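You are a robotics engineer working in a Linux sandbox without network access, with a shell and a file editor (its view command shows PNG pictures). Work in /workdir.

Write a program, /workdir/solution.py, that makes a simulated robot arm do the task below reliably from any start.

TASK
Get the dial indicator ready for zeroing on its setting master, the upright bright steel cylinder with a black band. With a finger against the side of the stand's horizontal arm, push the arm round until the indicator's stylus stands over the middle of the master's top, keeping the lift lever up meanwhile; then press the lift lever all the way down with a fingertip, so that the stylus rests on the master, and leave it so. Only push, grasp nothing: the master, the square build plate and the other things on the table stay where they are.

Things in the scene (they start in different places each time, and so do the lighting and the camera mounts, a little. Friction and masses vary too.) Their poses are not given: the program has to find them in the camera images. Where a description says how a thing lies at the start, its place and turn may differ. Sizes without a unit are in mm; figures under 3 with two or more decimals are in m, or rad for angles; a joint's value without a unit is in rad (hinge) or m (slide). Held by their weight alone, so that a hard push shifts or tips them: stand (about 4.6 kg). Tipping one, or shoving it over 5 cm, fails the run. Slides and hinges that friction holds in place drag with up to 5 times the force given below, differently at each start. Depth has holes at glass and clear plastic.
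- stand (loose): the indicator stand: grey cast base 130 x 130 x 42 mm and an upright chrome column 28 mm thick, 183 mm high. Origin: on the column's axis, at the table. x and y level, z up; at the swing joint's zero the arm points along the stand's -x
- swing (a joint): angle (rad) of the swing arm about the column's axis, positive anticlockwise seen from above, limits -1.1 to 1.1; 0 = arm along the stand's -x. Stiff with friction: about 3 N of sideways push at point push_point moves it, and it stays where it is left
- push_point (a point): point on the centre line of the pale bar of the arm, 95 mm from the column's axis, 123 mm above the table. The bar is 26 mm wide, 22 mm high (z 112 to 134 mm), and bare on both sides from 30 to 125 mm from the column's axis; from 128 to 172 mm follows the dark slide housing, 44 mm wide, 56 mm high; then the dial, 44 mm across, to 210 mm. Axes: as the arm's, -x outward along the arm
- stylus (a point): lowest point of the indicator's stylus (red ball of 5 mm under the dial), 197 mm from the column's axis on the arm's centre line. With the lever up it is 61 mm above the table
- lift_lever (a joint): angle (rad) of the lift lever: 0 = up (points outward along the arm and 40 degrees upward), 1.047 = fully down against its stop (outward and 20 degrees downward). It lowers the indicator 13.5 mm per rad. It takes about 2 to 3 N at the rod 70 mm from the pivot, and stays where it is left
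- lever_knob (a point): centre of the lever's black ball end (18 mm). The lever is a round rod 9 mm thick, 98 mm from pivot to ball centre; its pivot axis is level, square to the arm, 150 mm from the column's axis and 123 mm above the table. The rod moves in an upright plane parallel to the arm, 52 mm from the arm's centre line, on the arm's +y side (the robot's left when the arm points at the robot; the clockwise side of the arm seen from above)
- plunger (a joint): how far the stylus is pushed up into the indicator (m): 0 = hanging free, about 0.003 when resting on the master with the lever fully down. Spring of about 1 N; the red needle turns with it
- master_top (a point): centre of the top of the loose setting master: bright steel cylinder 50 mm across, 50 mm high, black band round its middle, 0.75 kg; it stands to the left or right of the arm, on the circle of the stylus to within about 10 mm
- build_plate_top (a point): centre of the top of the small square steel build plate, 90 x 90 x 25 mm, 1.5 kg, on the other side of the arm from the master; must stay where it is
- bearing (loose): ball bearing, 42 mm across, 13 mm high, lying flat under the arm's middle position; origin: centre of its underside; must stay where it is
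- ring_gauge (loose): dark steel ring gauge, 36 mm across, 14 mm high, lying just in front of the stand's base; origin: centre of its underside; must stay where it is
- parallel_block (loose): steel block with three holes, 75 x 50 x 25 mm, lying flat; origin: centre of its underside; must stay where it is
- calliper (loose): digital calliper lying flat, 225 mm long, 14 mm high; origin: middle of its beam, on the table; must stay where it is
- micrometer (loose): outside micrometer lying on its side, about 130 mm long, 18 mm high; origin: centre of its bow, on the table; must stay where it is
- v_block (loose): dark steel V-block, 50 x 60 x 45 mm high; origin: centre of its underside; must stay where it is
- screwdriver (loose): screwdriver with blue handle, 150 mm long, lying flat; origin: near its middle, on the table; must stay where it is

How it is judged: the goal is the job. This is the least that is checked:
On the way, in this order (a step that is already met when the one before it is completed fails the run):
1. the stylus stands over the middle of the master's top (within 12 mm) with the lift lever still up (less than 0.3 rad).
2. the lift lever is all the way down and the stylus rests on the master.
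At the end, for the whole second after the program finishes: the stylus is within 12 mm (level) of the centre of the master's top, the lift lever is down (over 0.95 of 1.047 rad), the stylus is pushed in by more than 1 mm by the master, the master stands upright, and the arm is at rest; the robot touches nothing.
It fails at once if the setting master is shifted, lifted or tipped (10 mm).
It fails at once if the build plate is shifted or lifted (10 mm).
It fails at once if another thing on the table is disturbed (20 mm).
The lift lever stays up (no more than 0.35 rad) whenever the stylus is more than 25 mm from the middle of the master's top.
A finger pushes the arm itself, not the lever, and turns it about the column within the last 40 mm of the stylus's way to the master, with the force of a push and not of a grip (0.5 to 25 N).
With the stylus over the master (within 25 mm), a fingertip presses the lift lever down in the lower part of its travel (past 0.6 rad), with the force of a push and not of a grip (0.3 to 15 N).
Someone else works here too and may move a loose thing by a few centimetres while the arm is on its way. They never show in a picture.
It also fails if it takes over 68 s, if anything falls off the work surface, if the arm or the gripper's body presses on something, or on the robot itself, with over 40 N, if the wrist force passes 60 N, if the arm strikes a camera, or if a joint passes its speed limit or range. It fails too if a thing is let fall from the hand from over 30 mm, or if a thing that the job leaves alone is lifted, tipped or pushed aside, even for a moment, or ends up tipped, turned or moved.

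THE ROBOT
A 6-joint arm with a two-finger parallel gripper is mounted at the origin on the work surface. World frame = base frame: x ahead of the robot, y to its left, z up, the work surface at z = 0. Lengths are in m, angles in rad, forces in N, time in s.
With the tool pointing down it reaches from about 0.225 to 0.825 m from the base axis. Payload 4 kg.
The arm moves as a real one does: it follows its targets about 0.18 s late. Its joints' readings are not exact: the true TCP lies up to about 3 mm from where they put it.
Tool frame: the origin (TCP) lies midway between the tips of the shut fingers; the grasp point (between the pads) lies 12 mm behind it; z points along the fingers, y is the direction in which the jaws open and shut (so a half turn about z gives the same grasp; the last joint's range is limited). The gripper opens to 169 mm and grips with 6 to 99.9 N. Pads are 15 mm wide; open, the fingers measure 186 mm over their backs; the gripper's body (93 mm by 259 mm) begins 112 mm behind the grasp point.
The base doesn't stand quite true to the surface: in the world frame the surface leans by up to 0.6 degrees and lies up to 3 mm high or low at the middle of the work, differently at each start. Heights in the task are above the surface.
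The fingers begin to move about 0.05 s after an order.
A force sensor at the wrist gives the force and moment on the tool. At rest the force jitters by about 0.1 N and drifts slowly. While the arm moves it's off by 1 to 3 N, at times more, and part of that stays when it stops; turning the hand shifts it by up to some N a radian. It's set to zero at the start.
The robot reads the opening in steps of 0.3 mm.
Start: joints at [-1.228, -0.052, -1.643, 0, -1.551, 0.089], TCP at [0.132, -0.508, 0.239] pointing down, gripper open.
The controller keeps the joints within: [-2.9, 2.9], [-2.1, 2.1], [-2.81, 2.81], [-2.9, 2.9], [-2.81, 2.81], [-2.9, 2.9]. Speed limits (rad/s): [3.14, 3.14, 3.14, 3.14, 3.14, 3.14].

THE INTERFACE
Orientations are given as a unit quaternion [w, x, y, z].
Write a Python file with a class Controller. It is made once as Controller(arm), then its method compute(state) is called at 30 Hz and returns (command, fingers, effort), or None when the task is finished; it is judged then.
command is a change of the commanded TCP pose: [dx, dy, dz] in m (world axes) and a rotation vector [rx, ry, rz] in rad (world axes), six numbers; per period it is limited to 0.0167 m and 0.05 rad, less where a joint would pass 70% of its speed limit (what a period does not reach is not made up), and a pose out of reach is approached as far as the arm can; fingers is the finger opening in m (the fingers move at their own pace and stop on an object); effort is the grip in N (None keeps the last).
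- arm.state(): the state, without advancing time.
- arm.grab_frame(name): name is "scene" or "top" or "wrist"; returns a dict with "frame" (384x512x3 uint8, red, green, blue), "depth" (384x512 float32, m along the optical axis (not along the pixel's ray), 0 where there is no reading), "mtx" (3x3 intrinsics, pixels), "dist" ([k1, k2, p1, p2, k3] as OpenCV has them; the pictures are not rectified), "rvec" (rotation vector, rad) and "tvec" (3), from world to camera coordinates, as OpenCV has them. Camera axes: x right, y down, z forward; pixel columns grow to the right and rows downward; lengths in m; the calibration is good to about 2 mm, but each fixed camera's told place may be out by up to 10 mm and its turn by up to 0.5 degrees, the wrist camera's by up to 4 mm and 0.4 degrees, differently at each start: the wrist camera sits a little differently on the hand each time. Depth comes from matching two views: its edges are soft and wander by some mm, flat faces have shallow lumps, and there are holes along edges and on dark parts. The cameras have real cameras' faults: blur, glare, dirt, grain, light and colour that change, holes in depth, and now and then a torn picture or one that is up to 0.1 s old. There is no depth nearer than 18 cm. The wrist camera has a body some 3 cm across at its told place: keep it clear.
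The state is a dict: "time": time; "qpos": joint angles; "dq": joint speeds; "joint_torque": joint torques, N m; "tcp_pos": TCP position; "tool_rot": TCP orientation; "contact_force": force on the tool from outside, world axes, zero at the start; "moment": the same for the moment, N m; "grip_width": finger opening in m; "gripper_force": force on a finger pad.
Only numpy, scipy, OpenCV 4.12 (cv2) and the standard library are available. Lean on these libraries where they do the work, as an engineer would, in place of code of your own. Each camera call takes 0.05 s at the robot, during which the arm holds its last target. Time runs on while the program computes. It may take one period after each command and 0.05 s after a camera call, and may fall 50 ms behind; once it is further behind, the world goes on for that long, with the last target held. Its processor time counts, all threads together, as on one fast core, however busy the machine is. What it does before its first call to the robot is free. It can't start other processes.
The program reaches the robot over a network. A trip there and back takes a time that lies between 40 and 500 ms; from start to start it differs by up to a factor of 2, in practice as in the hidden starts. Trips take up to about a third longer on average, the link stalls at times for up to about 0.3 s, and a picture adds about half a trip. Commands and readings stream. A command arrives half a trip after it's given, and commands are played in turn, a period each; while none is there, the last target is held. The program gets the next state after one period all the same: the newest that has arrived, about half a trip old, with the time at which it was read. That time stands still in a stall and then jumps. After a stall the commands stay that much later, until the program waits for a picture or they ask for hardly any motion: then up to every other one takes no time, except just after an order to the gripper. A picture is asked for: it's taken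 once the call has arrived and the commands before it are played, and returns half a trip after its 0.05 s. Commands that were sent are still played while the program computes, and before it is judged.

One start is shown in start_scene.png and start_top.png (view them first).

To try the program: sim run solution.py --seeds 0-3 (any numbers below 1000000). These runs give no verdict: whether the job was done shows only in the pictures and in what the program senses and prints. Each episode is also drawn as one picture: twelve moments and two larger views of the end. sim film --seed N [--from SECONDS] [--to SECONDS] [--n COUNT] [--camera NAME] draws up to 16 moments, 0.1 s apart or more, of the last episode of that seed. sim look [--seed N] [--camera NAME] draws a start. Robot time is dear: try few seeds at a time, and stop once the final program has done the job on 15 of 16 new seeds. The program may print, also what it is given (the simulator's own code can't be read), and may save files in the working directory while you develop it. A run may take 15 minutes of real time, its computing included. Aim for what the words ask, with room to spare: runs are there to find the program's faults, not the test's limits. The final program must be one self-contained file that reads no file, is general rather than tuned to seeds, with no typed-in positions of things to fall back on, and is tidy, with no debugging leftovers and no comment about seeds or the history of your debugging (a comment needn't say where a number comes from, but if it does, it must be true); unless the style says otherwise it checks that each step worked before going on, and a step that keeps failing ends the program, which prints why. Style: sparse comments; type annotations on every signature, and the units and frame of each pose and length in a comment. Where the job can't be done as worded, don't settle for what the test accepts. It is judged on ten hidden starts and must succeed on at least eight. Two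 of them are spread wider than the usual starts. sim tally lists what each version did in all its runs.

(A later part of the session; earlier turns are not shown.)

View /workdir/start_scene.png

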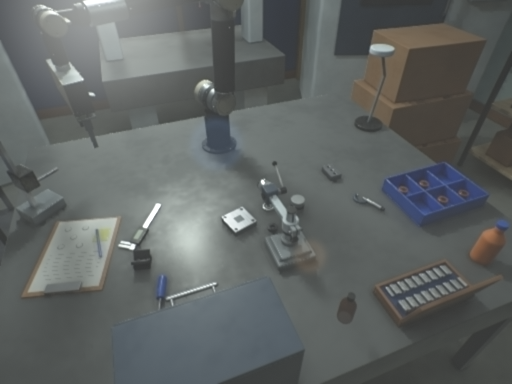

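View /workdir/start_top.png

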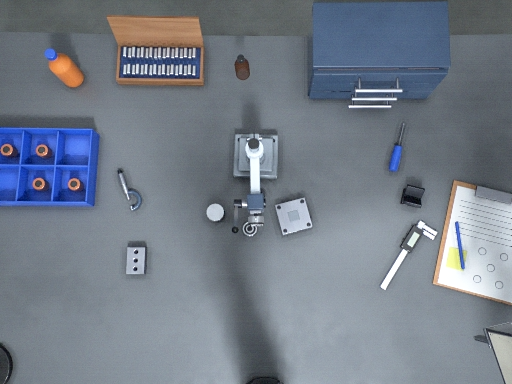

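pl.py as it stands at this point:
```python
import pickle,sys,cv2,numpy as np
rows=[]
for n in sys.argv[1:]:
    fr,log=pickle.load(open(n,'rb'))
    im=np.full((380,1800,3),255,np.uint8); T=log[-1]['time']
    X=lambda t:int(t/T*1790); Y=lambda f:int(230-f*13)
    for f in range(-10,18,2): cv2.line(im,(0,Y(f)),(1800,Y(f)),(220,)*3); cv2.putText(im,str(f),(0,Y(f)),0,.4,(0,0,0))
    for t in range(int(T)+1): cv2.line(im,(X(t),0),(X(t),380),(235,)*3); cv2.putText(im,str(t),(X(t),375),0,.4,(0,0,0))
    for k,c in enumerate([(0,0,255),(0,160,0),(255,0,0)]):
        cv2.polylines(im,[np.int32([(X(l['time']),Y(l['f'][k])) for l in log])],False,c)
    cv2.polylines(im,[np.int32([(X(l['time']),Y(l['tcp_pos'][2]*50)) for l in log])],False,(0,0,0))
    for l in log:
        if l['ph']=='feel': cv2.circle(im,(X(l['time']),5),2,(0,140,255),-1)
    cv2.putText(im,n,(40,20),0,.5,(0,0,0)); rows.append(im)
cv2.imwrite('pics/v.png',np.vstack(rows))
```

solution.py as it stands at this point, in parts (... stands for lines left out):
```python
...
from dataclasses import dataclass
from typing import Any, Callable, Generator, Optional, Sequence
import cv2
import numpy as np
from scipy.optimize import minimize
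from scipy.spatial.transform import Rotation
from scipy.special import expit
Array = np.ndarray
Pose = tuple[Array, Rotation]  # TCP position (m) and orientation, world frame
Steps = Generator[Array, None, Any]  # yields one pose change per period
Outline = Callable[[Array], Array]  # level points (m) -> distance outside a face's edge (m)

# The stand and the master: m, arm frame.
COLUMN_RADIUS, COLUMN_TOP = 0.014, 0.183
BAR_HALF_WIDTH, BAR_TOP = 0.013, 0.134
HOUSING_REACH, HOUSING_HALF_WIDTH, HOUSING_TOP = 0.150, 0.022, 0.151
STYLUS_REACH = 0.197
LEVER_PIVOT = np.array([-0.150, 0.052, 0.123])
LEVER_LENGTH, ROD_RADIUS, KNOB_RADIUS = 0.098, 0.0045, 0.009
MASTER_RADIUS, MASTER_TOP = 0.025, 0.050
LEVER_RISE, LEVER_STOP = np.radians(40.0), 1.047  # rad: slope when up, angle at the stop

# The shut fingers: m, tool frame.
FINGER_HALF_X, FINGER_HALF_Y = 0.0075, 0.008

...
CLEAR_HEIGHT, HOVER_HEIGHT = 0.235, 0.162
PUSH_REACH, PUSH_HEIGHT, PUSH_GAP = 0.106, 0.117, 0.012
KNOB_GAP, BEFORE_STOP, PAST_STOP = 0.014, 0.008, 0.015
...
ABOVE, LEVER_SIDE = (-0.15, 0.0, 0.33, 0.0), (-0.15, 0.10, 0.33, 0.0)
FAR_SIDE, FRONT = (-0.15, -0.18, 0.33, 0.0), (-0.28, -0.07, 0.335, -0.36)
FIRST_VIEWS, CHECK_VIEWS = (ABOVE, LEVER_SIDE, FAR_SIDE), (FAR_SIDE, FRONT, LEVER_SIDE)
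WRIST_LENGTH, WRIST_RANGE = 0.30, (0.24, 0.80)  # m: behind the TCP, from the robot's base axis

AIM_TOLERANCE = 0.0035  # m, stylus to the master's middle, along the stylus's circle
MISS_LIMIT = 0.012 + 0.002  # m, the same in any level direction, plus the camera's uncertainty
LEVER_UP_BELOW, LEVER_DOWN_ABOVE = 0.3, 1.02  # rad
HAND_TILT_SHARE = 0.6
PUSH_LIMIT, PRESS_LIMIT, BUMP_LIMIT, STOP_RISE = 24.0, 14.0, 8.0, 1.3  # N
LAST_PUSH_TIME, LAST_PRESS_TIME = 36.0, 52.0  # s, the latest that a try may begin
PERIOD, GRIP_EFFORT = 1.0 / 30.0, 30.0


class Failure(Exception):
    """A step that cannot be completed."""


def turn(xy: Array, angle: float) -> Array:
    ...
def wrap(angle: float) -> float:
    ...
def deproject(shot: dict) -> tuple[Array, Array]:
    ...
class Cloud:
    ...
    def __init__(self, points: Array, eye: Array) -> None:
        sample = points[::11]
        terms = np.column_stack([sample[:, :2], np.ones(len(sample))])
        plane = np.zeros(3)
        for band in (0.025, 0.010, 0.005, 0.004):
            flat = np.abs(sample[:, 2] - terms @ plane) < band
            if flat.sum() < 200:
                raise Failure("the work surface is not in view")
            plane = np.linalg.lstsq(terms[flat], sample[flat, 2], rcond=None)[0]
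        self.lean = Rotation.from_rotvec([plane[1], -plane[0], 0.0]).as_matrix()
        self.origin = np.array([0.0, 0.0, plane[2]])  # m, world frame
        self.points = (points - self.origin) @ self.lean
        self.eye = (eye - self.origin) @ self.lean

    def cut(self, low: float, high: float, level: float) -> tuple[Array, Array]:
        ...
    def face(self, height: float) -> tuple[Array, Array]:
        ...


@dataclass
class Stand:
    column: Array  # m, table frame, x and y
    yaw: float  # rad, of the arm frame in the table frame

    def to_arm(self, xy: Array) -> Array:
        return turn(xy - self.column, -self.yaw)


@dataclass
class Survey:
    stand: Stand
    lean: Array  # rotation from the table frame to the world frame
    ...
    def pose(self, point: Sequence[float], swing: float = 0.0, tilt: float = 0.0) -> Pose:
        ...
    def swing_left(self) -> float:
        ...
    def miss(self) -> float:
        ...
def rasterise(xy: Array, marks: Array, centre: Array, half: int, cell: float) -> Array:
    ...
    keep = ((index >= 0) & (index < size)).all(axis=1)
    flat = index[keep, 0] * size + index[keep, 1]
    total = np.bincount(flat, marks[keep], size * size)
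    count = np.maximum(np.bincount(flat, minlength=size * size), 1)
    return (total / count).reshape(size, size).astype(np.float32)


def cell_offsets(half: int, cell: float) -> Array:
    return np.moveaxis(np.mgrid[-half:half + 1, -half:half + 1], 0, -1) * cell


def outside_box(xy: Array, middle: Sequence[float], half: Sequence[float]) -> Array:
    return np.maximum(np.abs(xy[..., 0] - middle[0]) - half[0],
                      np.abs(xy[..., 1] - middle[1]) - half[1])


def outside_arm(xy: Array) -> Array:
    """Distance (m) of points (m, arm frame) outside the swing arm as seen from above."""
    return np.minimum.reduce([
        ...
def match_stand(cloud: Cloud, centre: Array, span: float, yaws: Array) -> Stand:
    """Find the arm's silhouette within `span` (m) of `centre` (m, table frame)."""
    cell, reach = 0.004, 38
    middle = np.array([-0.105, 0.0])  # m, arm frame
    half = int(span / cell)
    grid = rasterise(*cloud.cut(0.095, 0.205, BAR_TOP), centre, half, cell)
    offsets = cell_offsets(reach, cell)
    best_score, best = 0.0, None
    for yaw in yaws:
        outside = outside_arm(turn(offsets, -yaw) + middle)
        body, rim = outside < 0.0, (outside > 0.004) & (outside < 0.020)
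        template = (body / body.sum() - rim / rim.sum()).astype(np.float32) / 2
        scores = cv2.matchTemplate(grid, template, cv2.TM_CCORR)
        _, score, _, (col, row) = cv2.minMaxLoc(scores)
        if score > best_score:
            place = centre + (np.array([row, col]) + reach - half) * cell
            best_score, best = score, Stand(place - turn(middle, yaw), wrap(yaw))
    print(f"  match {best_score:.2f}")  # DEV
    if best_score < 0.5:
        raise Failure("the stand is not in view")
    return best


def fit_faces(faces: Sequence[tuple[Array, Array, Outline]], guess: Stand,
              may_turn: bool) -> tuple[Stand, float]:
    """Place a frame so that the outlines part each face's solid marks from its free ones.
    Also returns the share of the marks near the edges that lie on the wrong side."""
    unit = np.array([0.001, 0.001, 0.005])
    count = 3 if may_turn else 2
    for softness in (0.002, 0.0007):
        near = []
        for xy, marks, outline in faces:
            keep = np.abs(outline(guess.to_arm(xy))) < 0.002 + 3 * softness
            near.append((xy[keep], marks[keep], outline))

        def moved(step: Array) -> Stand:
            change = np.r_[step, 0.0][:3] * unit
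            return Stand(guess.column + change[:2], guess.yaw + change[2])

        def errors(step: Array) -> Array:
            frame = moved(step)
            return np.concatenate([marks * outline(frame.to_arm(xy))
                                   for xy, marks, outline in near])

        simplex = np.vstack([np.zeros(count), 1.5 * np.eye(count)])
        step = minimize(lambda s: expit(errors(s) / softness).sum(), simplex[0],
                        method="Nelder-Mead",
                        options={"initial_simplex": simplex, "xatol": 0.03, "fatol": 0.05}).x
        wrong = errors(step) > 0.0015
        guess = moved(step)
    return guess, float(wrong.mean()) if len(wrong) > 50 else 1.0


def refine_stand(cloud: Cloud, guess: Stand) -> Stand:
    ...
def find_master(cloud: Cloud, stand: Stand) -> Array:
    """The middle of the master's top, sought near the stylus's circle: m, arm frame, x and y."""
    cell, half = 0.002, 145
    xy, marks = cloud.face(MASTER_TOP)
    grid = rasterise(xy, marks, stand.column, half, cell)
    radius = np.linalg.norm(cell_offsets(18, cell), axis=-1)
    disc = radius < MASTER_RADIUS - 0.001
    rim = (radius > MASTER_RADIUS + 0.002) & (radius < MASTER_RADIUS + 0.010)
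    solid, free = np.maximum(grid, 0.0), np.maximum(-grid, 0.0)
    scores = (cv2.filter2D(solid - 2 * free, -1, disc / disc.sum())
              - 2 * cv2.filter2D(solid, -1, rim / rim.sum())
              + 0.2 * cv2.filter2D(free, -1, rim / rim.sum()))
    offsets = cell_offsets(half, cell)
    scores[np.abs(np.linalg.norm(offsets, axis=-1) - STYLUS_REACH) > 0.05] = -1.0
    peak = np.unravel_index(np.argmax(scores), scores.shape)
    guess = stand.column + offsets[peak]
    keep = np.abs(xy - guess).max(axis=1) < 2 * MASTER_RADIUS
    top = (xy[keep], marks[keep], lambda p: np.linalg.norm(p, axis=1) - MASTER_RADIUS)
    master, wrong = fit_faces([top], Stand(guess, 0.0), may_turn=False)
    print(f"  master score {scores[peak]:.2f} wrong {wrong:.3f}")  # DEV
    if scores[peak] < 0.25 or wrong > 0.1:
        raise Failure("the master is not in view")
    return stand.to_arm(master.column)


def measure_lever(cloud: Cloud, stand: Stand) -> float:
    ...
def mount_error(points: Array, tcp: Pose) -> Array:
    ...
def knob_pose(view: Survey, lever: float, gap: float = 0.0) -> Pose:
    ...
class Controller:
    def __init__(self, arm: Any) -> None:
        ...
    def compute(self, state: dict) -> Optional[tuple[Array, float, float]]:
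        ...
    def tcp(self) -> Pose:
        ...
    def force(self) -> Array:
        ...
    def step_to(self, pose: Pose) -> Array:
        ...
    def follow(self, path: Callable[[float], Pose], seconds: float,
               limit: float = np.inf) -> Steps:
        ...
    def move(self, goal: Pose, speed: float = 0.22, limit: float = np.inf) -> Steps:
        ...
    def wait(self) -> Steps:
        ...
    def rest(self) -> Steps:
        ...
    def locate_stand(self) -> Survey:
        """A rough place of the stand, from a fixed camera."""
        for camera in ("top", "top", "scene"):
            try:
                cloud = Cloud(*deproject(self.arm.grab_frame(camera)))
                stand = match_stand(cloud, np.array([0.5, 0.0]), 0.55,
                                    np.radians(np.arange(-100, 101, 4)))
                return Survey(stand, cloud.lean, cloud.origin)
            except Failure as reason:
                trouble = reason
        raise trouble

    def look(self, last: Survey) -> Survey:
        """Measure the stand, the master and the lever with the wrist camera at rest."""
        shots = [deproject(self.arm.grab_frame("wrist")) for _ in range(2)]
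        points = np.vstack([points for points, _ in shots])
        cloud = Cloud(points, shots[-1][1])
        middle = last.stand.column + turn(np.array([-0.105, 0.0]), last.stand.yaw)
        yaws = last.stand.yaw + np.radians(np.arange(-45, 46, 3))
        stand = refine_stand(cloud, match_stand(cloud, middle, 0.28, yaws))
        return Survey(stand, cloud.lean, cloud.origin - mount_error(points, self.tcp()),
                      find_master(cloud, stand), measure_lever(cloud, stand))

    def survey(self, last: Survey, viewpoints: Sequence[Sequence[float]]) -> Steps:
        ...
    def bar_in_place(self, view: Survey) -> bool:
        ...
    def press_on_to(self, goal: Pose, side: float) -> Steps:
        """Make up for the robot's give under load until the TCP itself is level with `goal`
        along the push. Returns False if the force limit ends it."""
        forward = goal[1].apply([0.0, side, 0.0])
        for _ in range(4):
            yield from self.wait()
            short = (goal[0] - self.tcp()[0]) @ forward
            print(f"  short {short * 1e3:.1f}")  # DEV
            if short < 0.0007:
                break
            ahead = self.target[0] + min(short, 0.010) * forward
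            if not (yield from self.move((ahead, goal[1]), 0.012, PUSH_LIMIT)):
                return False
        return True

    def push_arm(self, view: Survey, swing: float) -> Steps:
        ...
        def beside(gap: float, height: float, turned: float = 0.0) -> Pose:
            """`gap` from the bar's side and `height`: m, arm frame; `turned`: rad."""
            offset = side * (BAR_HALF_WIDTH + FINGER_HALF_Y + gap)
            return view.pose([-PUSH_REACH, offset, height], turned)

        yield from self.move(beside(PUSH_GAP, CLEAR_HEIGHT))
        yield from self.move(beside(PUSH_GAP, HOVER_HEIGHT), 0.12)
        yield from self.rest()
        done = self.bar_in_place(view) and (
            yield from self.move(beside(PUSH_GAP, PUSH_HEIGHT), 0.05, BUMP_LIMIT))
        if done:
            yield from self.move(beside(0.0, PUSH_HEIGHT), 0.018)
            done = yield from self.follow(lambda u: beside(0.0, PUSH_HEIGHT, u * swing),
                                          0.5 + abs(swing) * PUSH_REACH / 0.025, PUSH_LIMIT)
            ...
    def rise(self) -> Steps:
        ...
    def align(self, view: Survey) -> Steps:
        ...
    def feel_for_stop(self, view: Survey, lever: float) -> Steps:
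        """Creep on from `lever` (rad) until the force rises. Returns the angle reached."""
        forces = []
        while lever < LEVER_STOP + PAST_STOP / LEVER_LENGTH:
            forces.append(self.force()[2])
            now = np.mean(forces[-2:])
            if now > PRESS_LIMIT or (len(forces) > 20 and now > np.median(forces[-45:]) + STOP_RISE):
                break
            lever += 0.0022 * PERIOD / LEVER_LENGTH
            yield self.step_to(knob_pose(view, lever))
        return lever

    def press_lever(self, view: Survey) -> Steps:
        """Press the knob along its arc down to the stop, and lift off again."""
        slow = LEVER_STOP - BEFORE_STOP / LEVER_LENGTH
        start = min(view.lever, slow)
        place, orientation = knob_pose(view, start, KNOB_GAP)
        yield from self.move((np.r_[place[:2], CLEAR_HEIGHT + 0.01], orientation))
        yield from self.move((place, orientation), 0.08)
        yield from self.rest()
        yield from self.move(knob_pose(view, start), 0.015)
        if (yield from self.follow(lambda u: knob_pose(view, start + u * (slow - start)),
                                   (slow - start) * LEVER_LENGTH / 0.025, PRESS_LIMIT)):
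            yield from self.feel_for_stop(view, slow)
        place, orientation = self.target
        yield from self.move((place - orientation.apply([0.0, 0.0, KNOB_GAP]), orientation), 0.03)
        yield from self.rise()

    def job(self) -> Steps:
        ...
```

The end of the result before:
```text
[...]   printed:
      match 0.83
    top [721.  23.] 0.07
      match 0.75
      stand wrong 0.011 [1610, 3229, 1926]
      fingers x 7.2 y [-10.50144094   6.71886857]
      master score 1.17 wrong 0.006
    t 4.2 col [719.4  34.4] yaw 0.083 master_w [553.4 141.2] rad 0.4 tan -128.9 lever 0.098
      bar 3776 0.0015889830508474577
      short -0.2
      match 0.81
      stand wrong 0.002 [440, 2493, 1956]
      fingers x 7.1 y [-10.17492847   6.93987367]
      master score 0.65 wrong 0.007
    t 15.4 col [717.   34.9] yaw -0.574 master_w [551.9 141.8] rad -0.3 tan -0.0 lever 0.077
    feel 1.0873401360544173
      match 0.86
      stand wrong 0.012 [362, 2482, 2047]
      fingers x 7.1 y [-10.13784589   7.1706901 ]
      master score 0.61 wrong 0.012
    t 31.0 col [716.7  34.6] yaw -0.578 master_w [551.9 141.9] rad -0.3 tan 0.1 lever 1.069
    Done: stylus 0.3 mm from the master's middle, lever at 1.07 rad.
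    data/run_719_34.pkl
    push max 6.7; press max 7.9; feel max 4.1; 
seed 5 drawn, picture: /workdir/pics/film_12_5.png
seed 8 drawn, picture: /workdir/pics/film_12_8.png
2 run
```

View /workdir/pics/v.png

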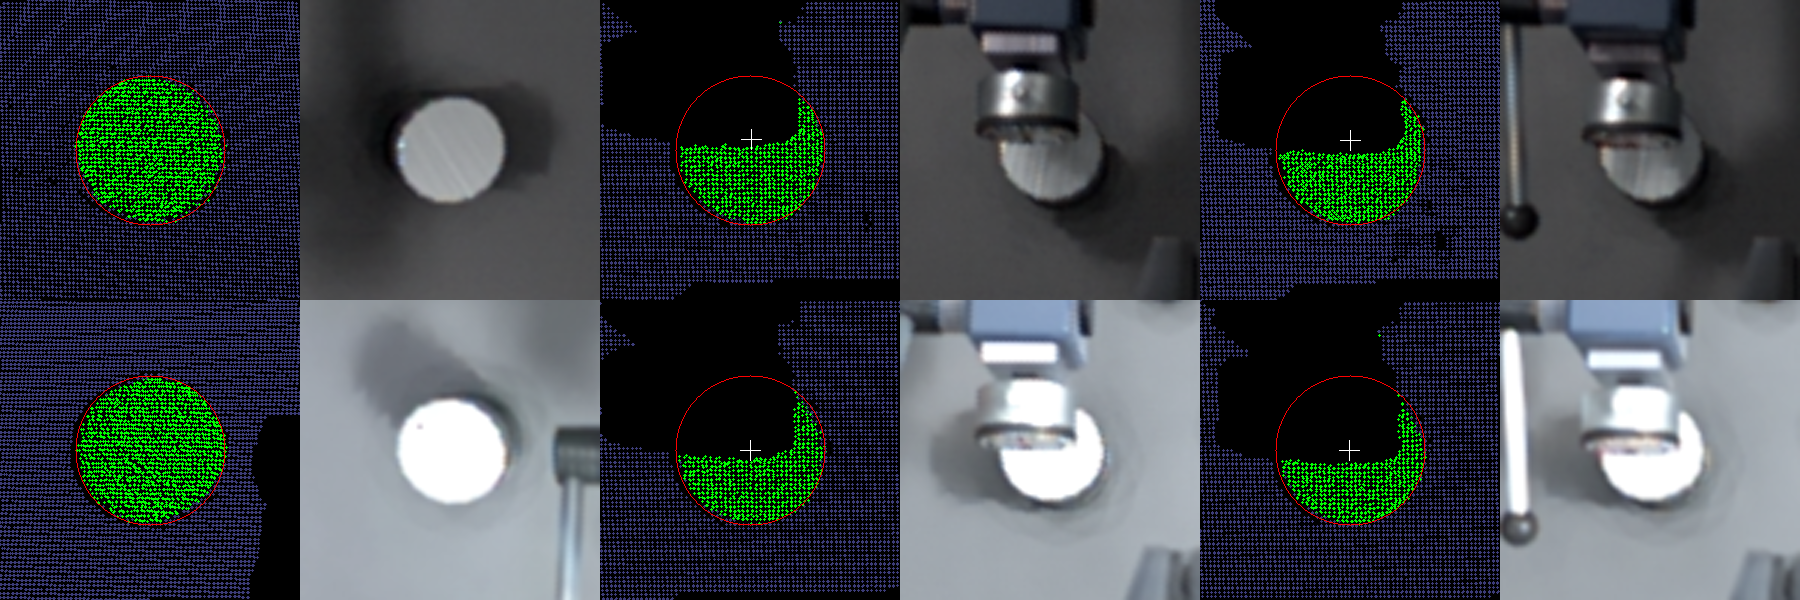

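```bash
cd /workdir; mv data/run* old
mk(){ (cat solution.py devtail.py; cat <<E
_D=Controller
class Controller(_D):
    def look(s,last):
        v=super().look(last)
        if len(s.views)==1: $1
        return v
E
) > $2; }
mk "v.master=turn(v.master,0.15)" dev.py; mk "v.stand.column=v.stand.column+np.array([0.015,-0.02])*np.array([1,np.sign(v.swing_left)])" dev2.py
sim run dev.py --seeds 9 | grep -v -e fingers -e match -e wrong; sim run dev2.py --seeds 10 | grep -v -e fingers -e match -e wrong
```

```text
seed 9: ran (45.21 s, 1.09 s of it while the program computed)
  peaks (forces smoothed over 0.04 s; joint_speed as a share of its limit): {'wrist_N': 11.71, 'joint_speed': 0.4}
  printed:
    top [713.  -3.] -0.07
    t 4.0 col [702.5 -11.8] yaw -0.089 master_w [553.1 126.3] rad 6.5 tan -129.5 lever 0.075
      bar 3767 0.0005309264666843643
      short 4.7
      short 0.4
    Poor view: the master is not in view.
    t 17.6 col [698.7 -12.5] yaw -0.608 master_w [551.  125.1] rad 4.8 tan -28.0 lever 0.055
      bar 3797 0.001316829075585989
      short 4.7
      short -0.5
    t 28.0 col [700.3 -14.7] yaw -0.749 master_w [552.3 123.7] rad 5.6 tan -0.5 lever 0.080
    feel 1.0641428571428535
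    t 43.2 col [700.4 -14.7] yaw -0.751 master_w [552.1 124.1] rad 6.1 tan -0.3 lever 1.057
    Done: stylus 6.1 mm from the master's middle, lever at 1.06 rad.
    data/run_702_-11.pkl
    push max 11.9; press max 6.6; feel max 3.3; 
seed 9 drawn, picture: /workdir/pics/film_13_9.png
1 run
seed 10: ran (37.23 s, 0.92 s of it while the program computed)
  peaks (forces smoothed over 0.04 s; joint_speed as a share of its limit): {'wrist_N': 7.77, 'joint_speed': 0.31}
  printed:
    top [723. -40.] -0.35
    t 4.1 col [723.6 -38. ] yaw -0.356 master_w [528.6 -62.3] rad -0.5 tan 94.5 lever 0.029
      bar 3690 0.28184281842818426
    t 9.2 col [724.  -39.7] yaw -0.352 master_w [529.2 -62.9] rad -0.8 tan 92.6 lever 0.032
      bar 3762 0.0013290802764486975
      short -0.1
    t 20.3 col [721.2 -40.8] yaw 0.126 master_w [527.1 -63.6] rad -1.5 tan -1.7 lever 0.039
    feel 1.049925170068024
    t 35.2 col [721.3 -40.8] yaw 0.126 master_w [527.7 -63.4] rad -2.0 tan -2.0 lever 1.054
    Done: stylus 2.9 mm from the master's middle, lever at 1.05 rad.
    data/run_723_-37.pkl
    push max 5.0; press max 7.6; feel max 3.2; 
seed 10 drawn, picture: /workdir/pics/film_14_10.png
1 run
```

```bash
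cd /workdir; cp solution.py old/solution_dev.py; sed -i '/# DEV$/d' solution.py; python3 - <<'E'
s=open('solution.py').read()
def rep(a,b):
    global s
    assert s.count(a)==1,a
    s=s.replace(a,b)
rep("PERIOD, GRIP_EFFORT = 1.0 / 30.0, 30.0\n","PERIOD, GRIP_EFFORT = 1.0 / 30.0, 30.0  # s, N\nSEARCH_MIDDLE, SEARCH_SPAN = np.array([0.5, 0.0]), 0.55  # m, table frame: the robot's work area\n")
rep("""match_stand(cloud, np.array([0.5, 0.0]), 0.55,
""","""match_stand(cloud, SEARCH_MIDDLE, SEARCH_SPAN,
""")
rep("STYLUS_REACH = 0.197\n","STYLUS_REACH = 0.197\nARM_MIDDLE = np.array([-0.105, 0.0])\n")
rep("    middle = np.array([-0.105, 0.0])  # m, arm frame\n","")
rep("-yaw) + middle)","-yaw) + ARM_MIDDLE)"); rep("turn(middle, yaw)","turn(ARM_MIDDLE, yaw)")
rep("turn(np.array([-0.105, 0.0]), last.stand.yaw)","turn(ARM_MIDDLE, last.stand.yaw)  # m, table frame")
rep("cell, reach = 0.004, 38","cell, reach = 0.004, 38  # m, cells"); rep("cell, half = 0.002, 145","cell, half = 0.002, 145  # m, cells")
rep("unit = np.array([0.001, 0.001, 0.005])","unit = np.array([0.001, 0.001, 0.005])  # m, m, rad")
rep("in (0.002, 0.0007):","in (0.002, 0.0007):  # m"); rep("0.005, 0.004):","0.005, 0.004):  # m")
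rep("HAND_TILT_SHARE = 0.6","HAND_TILT_SHARE = 0.6  # of the lever's slope")
rep("lever += 0.0022 * PERIOD / LEVER_LENGTH","lever += CREEP_SPEED * PERIOD / LEVER_LENGTH")
rep("LAST_PUSH_TIME, LAST","PUSH_SPEED, PRESS_SPEED, CREEP_SPEED = 0.025, 0.025, 0.0022  # m/s\nLAST_PUSH_TIME, LAST")
rep("PUSH_REACH / 0.025","PUSH_REACH / PUSH_SPEED"); rep("LEVER_LENGTH / 0.025","LEVER_LENGTH / PRESS_SPEED")
rep('''until the force rises. Returns the angle reached."""''','''until the force rises."""'''); rep("        return lever\n","")
rep("""            if now > PRESS_LIMIT or (len(forces) > 20 and now > np.median(forces[-45:]) + STOP_RISE):
""","""            risen = len(forces) > 20 and now > np.median(forces[-45:]) + STOP_RISE
            if risen or now > PRESS_LIMIT:
""")
rep("def cell_offsets(half: int, cell: float) -> Array:\n",'def cell_offsets(half: int, cell: float) -> Array:\n    """Each cell\'s x and y (m) from the middle cell."""\n')
rep("half: Sequence[float]) -> Array:\n",'half: Sequence[float]) -> Array:\n    """Distance of points outside a rectangle: m, all in one frame."""\n')
rep("def to_arm(self, xy: Array) -> Array:\n",'def to_arm(self, xy: Array) -> Array:\n        """Level places (m) from the table frame to the arm frame."""\n')
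rep("short = (goal[0] - self.tcp()[0]) @ forward","short = (goal[0] - self.tcp()[0]) @ forward  # m")
open('solution.py','w').write(s)
E
sed -n 18,66p solution.py; sed -n '/^class Controller/,$p' solution.py; awk 'length>100' solution.py; sim run solution.py --seeds 100-107
```

```text
Array = np.ndarray
Pose = tuple[Array, Rotation]  # TCP position (m) and orientation, world frame
Steps = Generator[Array, None, Any]  # yields one pose change per period
Outline = Callable[[Array], Array]  # level points (m) -> distance outside a face's edge (m)

# The stand and the master: m, arm frame.
COLUMN_RADIUS, COLUMN_TOP = 0.014, 0.183
BAR_HALF_WIDTH, BAR_TOP = 0.013, 0.134
HOUSING_REACH, HOUSING_HALF_WIDTH, HOUSING_TOP = 0.150, 0.022, 0.151
STYLUS_REACH = 0.197
ARM_MIDDLE = np.array([-0.105, 0.0])
LEVER_PIVOT = np.array([-0.150, 0.052, 0.123])
LEVER_LENGTH, ROD_RADIUS, KNOB_RADIUS = 0.098, 0.0045, 0.009
MASTER_RADIUS, MASTER_TOP = 0.025, 0.050
LEVER_RISE, LEVER_STOP = np.radians(40.0), 1.047  # rad: slope when up, angle at the stop

# The shut fingers: m, tool frame.
FINGER_HALF_X, FINGER_HALF_Y = 0.0075, 0.008

# Places of the TCP: m, arm frame.
CLEAR_HEIGHT, HOVER_HEIGHT = 0.235, 0.162
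PUSH_REACH, PUSH_HEIGHT, PUSH_GAP = 0.106, 0.117, 0.012
KNOB_GAP, BEFORE_STOP, PAST_STOP = 0.014, 0.008, 0.015

# Viewpoints, tried in turn: the TCP's x, y, z (m, arm frame) and the hand's outward tilt (rad).
ABOVE, LEVER_SIDE = (-0.15, 0.0, 0.33, 0.0), (-0.15, 0.10, 0.33, 0.0)
FAR_SIDE, FRONT = (-0.15, -0.18, 0.33, 0.0), (-0.28, -0.07, 0.335, -0.36)
FIRST_VIEWS, CHECK_VIEWS = (ABOVE, LEVER_SIDE, FAR_SIDE), (FAR_SIDE, FRONT, LEVER_SIDE)
WRIST_LENGTH, WRIST_RANGE = 0.30, (0.24, 0.80)  # m: behind the TCP, from the robot's base axis

AIM_TOLERANCE = 0.0035  # m, stylus to the master's middle, along the stylus's circle
MISS_LIMIT = 0.012 + 0.002  # m, the same in any level direction, plus the camera's uncertainty
LEVER_UP_BELOW, LEVER_DOWN_ABOVE = 0.3, 1.02  # rad
HAND_TILT_SHARE = 0.6  # of the lever's slope
PUSH_LIMIT, PRESS_LIMIT, BUMP_LIMIT, STOP_RISE = 24.0, 14.0, 8.0, 1.3  # N
PUSH_SPEED, PRESS_SPEED, CREEP_SPEED = 0.025, 0.025, 0.0022  # m/s
LAST_PUSH_TIME, LAST_PRESS_TIME = 36.0, 52.0  # s, the latest that a try may begin
PERIOD, GRIP_EFFORT = 1.0 / 30.0, 30.0  # s, N
SEARCH_MIDDLE, SEARCH_SPAN = np.array([0.5, 0.0]), 0.55  # m, table frame: the robot's work area


class Failure(Exception):
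    """A step that cannot be completed."""


def turn(xy: Array, angle: float) -> Array:
    c, s = np.cos(angle), np.sin(angle)
    return xy @ np.array([[c, s], [-s, c]])

class Controller:
    def __init__(self, arm: Any) -> None:
        self.arm = arm
        self.state = arm.state()
        self.target = self.tcp()
        self.force_zero = np.zeros(3)
        self.steps = self.job()

    def compute(self, state: dict) -> Optional[tuple[Array, float, float]]:
        self.state = state
        try:
            return next(self.steps), 0.0, GRIP_EFFORT
        except StopIteration:
            return None
        except Failure as reason:
            print(f"Stopped: {reason}.")
            return None

    def tcp(self) -> Pose:
        return (np.array(self.state["tcp_pos"]),
                Rotation.from_quat(self.state["tool_rot"], scalar_first=True))

    def force(self) -> Array:
        """The force on the tool since it last rested free: N, world frame."""
        return np.asarray(self.state["contact_force"]) - self.force_zero

    def step_to(self, pose: Pose) -> Array:
        change = np.r_[pose[0] - self.target[0], (pose[1] * self.target[1].inv()).as_rotvec()]
        self.target = pose
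        return change

    def follow(self, path: Callable[[float], Pose], seconds: float,
               limit: float = np.inf) -> Steps:
        """Ease along path(0..1). Returns False if a force over `limit` cuts it short."""
        count = max(int(np.ceil(seconds / PERIOD)), 6)
        for share in np.arange(1, count + 1) / count:
            if np.linalg.norm(self.force()) > limit:
                return False
            yield self.step_to(path(share * share * (3 - 2 * share)))
        return True

    def move(self, goal: Pose, speed: float = 0.22, limit: float = np.inf) -> Steps:
        """Go straight to `goal` at a mean `speed` (m/s)."""
        place, orientation = self.target
        shift, twist = goal[0] - place, (goal[1] * orientation.inv()).as_rotvec()
        seconds = max(np.linalg.norm(shift) / speed, np.linalg.norm(twist) / 0.7, 0.5)
        return (yield from self.follow(
            lambda u: (place + u * shift, Rotation.from_rotvec(u * twist) * orientation),
            seconds, limit))

    def wait(self) -> Steps:
        """Hold until the commands have been played and the arm is still."""
        began, still = self.state["time"], 0
        for _ in range(75):
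            yield np.zeros(6)
            still = still + 1 if np.abs(self.state["dq"]).max() < 0.008 else 0
            if still >= 3 and self.state["time"] > began + 0.6:
                return

    def rest(self) -> Steps:
        """Wait while touching nothing, then zero the force and the target's drift."""
        yield from self.wait()
        self.target = self.tcp()
        self.force_zero = np.array(self.state["contact_force"])

    def locate_stand(self) -> Survey:
        """A rough place of the stand, from a fixed camera."""
        for camera in ("top", "top", "scene"):
            try:
                cloud = Cloud(*deproject(self.arm.grab_frame(camera)))
                stand = match_stand(cloud, SEARCH_MIDDLE, SEARCH_SPAN,
                                    np.radians(np.arange(-100, 101, 4)))
                return Survey(stand, cloud.lean, cloud.origin)
            except Failure as reason:
                trouble = reason
        raise trouble

    def look(self, last: Survey) -> Survey:
        """Measure the stand, the master and the lever with the wrist camera at rest."""
        shots = [deproject(self.arm.grab_frame("wrist")) for _ in range(2)]
        points = np.vstack([points for points, _ in shots])
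        cloud = Cloud(points, shots[-1][1])
        middle = last.stand.column + turn(ARM_MIDDLE, last.stand.yaw)  # m, table frame
        yaws = last.stand.yaw + np.radians(np.arange(-45, 46, 3))
        stand = refine_stand(cloud, match_stand(cloud, middle, 0.28, yaws))
        return Survey(stand, cloud.lean, cloud.origin - mount_error(points, self.tcp()),
                      find_master(cloud, stand), measure_lever(cloud, stand))

    def survey(self, last: Survey, viewpoints: Sequence[Sequence[float]]) -> Steps:
        """Look from each of the viewpoints within reach until one shows everything."""
        trouble = Failure("no view of the stand is within reach")
        for *point, tilt in viewpoints:
            place, orientation = last.pose(point, tilt=tilt)
            wrist = place - orientation.apply([0.0, 0.0, WRIST_LENGTH])
            if not WRIST_RANGE[0] < np.hypot(*wrist[:2]) < WRIST_RANGE[1]:
                continue
            yield from self.move((place, orientation))
            yield from self.rest()
            try:
                return self.look(last)
            except Failure as reason:
                print(f"Poor view: {reason}.")
                trouble = reason
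        raise trouble

    def bar_in_place(self, view: Survey) -> bool:
        """Whether the wrist camera, just above the bar, still finds it where `view` has it."""
        try:
            points = Cloud(*deproject(self.arm.grab_frame("wrist"))).points
        except Failure:
            return False
        points = points[(points[:, 2] > BAR_TOP - 0.008) & (points[:, 2] < HOUSING_TOP + 0.004)]
        x, y = view.stand.to_arm(points[:, :2]).T
        across = np.abs(y[(x > -0.118) & (x < -0.040) & (np.abs(y) < 0.08)])
        return len(across) > 200 and np.mean(across > BAR_HALF_WIDTH + 0.005) < 0.06

    def press_on_to(self, goal: Pose, side: float) -> Steps:
        """Make up for the robot's give under load until the TCP itself is level with `goal`
        along the push. Returns False if the force limit ends it."""
        forward = goal[1].apply([0.0, side, 0.0])
        for _ in range(4):
            yield from self.wait()
            short = (goal[0] - self.tcp()[0]) @ forward  # m
            if short < 0.0007:
                break
            ahead = self.target[0] + min(short, 0.010) * forward
            if not (yield from self.move((ahead, goal[1]), 0.012, PUSH_LIMIT)):
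                return False
        return True

    def push_arm(self, view: Survey, swing: float) -> Steps:
        """Push the bar round by `swing` (rad). Returns whether the push ran to its end."""
        side = np.sign(swing)

        def beside(gap: float, height: float, turned: float = 0.0) -> Pose:
            """`gap` from the bar's side and `height`: m, arm frame; `turned`: rad."""
            offset = side * (BAR_HALF_WIDTH + FINGER_HALF_Y + gap)
            return view.pose([-PUSH_REACH, offset, height], turned)

        yield from self.move(beside(PUSH_GAP, CLEAR_HEIGHT))
        yield from self.move(beside(PUSH_GAP, HOVER_HEIGHT), 0.12)
        yield from self.rest()
        done = self.bar_in_place(view) and (
            yield from self.move(beside(PUSH_GAP, PUSH_HEIGHT), 0.05, BUMP_LIMIT))
        if done:
            yield from self.move(beside(0.0, PUSH_HEIGHT), 0.018)
            done = yield from self.follow(lambda u: beside(0.0, PUSH_HEIGHT, u * swing),
                                          0.5 + abs(swing) * PUSH_REACH / PUSH_SPEED, PUSH_LIMIT)
            done = done and (yield from self.press_on_to(beside(0.0, PUSH_HEIGHT, swing), side))
            place, orientation = self.tcp()[0], self.target[1]
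            yield from self.move((place - orientation.apply([0.0, side * PUSH_GAP, 0.0]),
                                  orientation), 0.03)
        yield from self.rise()
        return done

    def rise(self) -> Steps:
        place, orientation = self.target
        yield from self.move((np.r_[place[:2], CLEAR_HEIGHT], orientation), 0.15)

    def align(self, view: Survey) -> Steps:
        """Push and look until the stylus stands over the master."""
        shortfall = 0.0  # rad, what the last push lacked for reasons the robot cannot feel
        while abs(view.swing_left) * STYLUS_REACH > AIM_TOLERANCE:
            if self.state["time"] > LAST_PUSH_TIME:
                break
            if view.lever > LEVER_UP_BELOW:
                raise Failure("the lift lever is not up, so the arm must not be swung")
            swing = view.swing_left + (shortfall if shortfall * view.swing_left > 0 else 0.0)
            done = yield from self.push_arm(view, swing)
            if done:
                view.stand.yaw += view.swing_left
            view = yield from self.survey(view, CHECK_VIEWS)
            near = done and abs(view.swing_left) * STYLUS_REACH < 0.008
            shortfall = view.swing_left / 2 if near else 0.0
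        if view.miss > MISS_LIMIT:
            raise Failure(f"the stylus stays {view.miss * 1000:.0f} mm from the master's middle")
        return view

    def feel_for_stop(self, view: Survey, lever: float) -> Steps:
        """Creep on from `lever` (rad) until the force rises."""
        forces = []
        while lever < LEVER_STOP + PAST_STOP / LEVER_LENGTH:
            forces.append(self.force()[2])
            now = np.mean(forces[-2:])
            risen = len(forces) > 20 and now > np.median(forces[-45:]) + STOP_RISE
            if risen or now > PRESS_LIMIT:
                break
            lever += CREEP_SPEED * PERIOD / LEVER_LENGTH
            yield self.step_to(knob_pose(view, lever))

    def press_lever(self, view: Survey) -> Steps:
        """Press the knob along its arc down to the stop, and lift off again."""
        slow = LEVER_STOP - BEFORE_STOP / LEVER_LENGTH
        start = min(view.lever, slow)
        place, orientation = knob_pose(view, start, KNOB_GAP)
        yield from self.move((np.r_[place[:2], CLEAR_HEIGHT + 0.01], orientation))
        yield from self.move((place, orientation), 0.08)
        yield from self.rest()
        yield from self.move(knob_pose(view, start), 0.015)
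        if (yield from self.follow(lambda u: knob_pose(view, start + u * (slow - start)),
                                   (slow - start) * LEVER_LENGTH / PRESS_SPEED, PRESS_LIMIT)):
            yield from self.feel_for_stop(view, slow)
        place, orientation = self.target
        yield from self.move((place - orientation.apply([0.0, 0.0, KNOB_GAP]), orientation), 0.03)
        yield from self.rise()

    def job(self) -> Steps:
        view = yield from self.survey(self.locate_stand(), FIRST_VIEWS)
        view = yield from self.align(view)
        while self.state["time"] < LAST_PRESS_TIME:
            yield from self.press_lever(view)
            view = yield from self.survey(view, CHECK_VIEWS)
            if view.miss > MISS_LIMIT:
                raise Failure(f"the stylus has slipped {view.miss * 1000:.0f} mm off the middle")
            if view.lever > LEVER_DOWN_ABOVE:
                print(f"Done: stylus {view.miss * 1000:.1f} mm from the master's middle, "
                      f"lever at {view.lever:.2f} rad.")
                return
        raise Failure(f"the lift lever stays at {view.lever:.2f} rad")
seed 100: ran (31.87 s, 0.54 s of it while the program computed)
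  peaks (forces smoothed over 0.04 s; joint_speed as a share of its limit): {'wrist_N': 5.48, 'joint_speed': 0.26}
  printed:
    Done: stylus 3.3 mm from the master's middle, lever at 1.06 rad.
seed 101: ran (34.95 s, 0.51 s of it while the program computed)
  peaks (forces smoothed over 0.04 s; joint_speed as a share of its limit): {'wrist_N': 7.34, 'joint_speed': 0.33}
  printed:
    Done: stylus 4.8 mm from the master's middle, lever at 1.06 rad.
seed 102: ran (30.3 s, 0.52 s of it while the program computed)
  peaks (forces smoothed over 0.04 s; joint_speed as a share of its limit): {'wrist_N': 12.03, 'joint_speed': 0.34}
  printed:
    Done: stylus 1.5 mm from the master's middle, lever at 1.06 rad.
seed 103: ran (30.77 s, 0.52 s of it while the program computed)
  peaks (forces smoothed over 0.04 s; joint_speed as a share of its limit): {'wrist_N': 7.18, 'joint_speed': 0.24}
  printed:
    Done: stylus 1.2 mm from the master's middle, lever at 1.03 rad.
seed 104: ran (31.83 s, 0.56 s of it while the program computed)
  peaks (forces smoothed over 0.04 s; joint_speed as a share of its limit): {'wrist_N': 12.4, 'joint_speed': 0.25}
  printed:
    Done: stylus 3.3 mm from the master's middle, lever at 1.05 rad.
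seed 105: ran (34.94 s, 0.56 s of it while the program computed)
  peaks (forces smoothed over 0.04 s; joint_speed as a share of its limit): {'wrist_N': 7.3, 'joint_speed': 0.44}
  printed:
    Poor view: the lift lever is not in view.
    Done: stylus 4.9 mm from the master's middle, lever at 1.06 rad.
seed 106: ran (58.34 s, 0.98 s of it while the program computed)
  peaks (forces smoothed over 0.04 s; joint_speed as a share of its limit): {'wrist_N': 5.98, 'joint_speed': 0.26}
  printed:
    Done: stylus 4.6 mm from the master's middle, lever at 1.04 rad.
seed 107: ran (33.53 s, 0.46 s of it while the program computed)
  peaks (forces smoothed over 0.04 s; joint_speed as a share of its limit): {'wrist_N': 9.84, 'joint_speed': 0.37}
  printed:
    Done: stylus 1.0 mm from the master's middle, lever at 1.07 rad.
seed 100 drawn, picture: /workdir/pics/film_22_100.png
seed 101 drawn, picture: /workdir/pics/film_22_101.png
seed 102 drawn, picture: /workdir/pics/film_22_102.png
seed 103 drawn, picture: /workdir/pics/film_22_103.png
seed 104 drawn, picture: /workdir/pics/film_22_104.png
seed 105 drawn, picture: /workdir/pics/film_22_105.png
seed 106 drawn, picture: /workdir/pics/film_22_106.png
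seed 107 drawn, picture: /workdir/pics/film_22_107.png
8 run
```

```bash
cd /workdir; mv data/run* old; cat solution.py devtail.py > dev.py; sim run dev.py --seeds 103,105,106; python3 pl.py data/run*.pkl
```

View /workdir/pics/v.png

View /workdir/pics/film_22_106.png

```text
seed 103: ran (31.07 s, 0.7 s of it while the program computed)
  peaks (forces smoothed over 0.04 s; joint_speed as a share of its limit): {'wrist_N': 7.55, 'joint_speed': 0.24}
  printed:
    top [ 647. -152.] 0.35
    t 3.4 col [ 642.  -169.9] yaw 0.354 master_w [ 458.5 -100.8] rad -0.9 tan -140.7 lever 0.023
    t 14.9 col [ 642.8 -171. ] yaw -0.369 master_w [ 458.7 -100.8] rad 0.0 tan 0.9 lever 0.011
    feel None
    t 29.1 col [ 642.5 -170.7] yaw -0.369 master_w [ 458.8 -100.8] rad -0.4 tan 1.0 lever 1.037
    Done: stylus 1.1 mm from the master's middle, lever at 1.04 rad.
    data/run_642_-169.pkl
    push max 6.0; press max 7.8; feel max 3.5; 
seed 105: ran (33.35 s, 0.68 s of it while the program computed)
  peaks (forces smoothed over 0.04 s; joint_speed as a share of its limit): {'wrist_N': 7.12, 'joint_speed': 0.44}
  printed:
    top [761. 107.] 0.07
    t 4.4 col [747.3  91.7] yaw 0.062 master_w [601.8 -48.8] rad 5.3 tan 139.1 lever 0.046
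    t 16.0 col [747.8  91.1] yaw 0.766 master_w [602.3 -49.1] rad 5.1 tan 0.2 lever 0.061
    feel None
    t 31.4 col [748.   91.2] yaw 0.767 master_w [602.3 -48.8] rad 5.0 tan -0.2 lever 1.059
    Done: stylus 5.0 mm from the master's middle, lever at 1.06 rad.
    data/run_747_91.pkl
    push max 5.0; press max 7.6; feel max 3.8; 
seed 106: ran (49.61 s, 1.07 s of it while the program computed)
  peaks (forces smoothed over 0.04 s; joint_speed as a share of its limit): {'wrist_N': 7.76, 'joint_speed': 0.26}
  printed:
    top [ 657. -139.] -0.07
    t 3.4 col [ 656.6 -129.6] yaw -0.070 master_w [506.4  -3.5] rad -0.9 tan -123.8 lever 0.077
    t 14.2 col [ 657.5 -132.2] yaw -0.722 master_w [507.4  -5.9] rad -0.8 tan 4.5 lever 0.076
    t 23.3 col [ 657.6 -132.4] yaw -0.677 master_w [507.3  -6.1] rad -0.8 tan -4.4 lever 0.080
    t 31.9 col [ 657.6 -132.3] yaw -0.711 master_w [507.2  -6. ] rad -0.6 tan 2.5 lever 0.076
    feel None
    t 47.6 col [ 657.5 -132.2] yaw -0.713 master_w [507.3  -6.1] rad -0.9 tan 2.8 lever 1.045
    Done: stylus 3.0 mm from the master's middle, lever at 1.05 rad.
    data/run_656_-129.pkl
    push max 6.1; press max 7.7; feel max 3.3; 
seed 103 drawn, picture: /workdir/pics/film_25_103.png
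seed 105 drawn, picture: /workdir/pics/film_25_105.png
seed 106 drawn, picture: /workdir/pics/film_25_106.png
3 run
```

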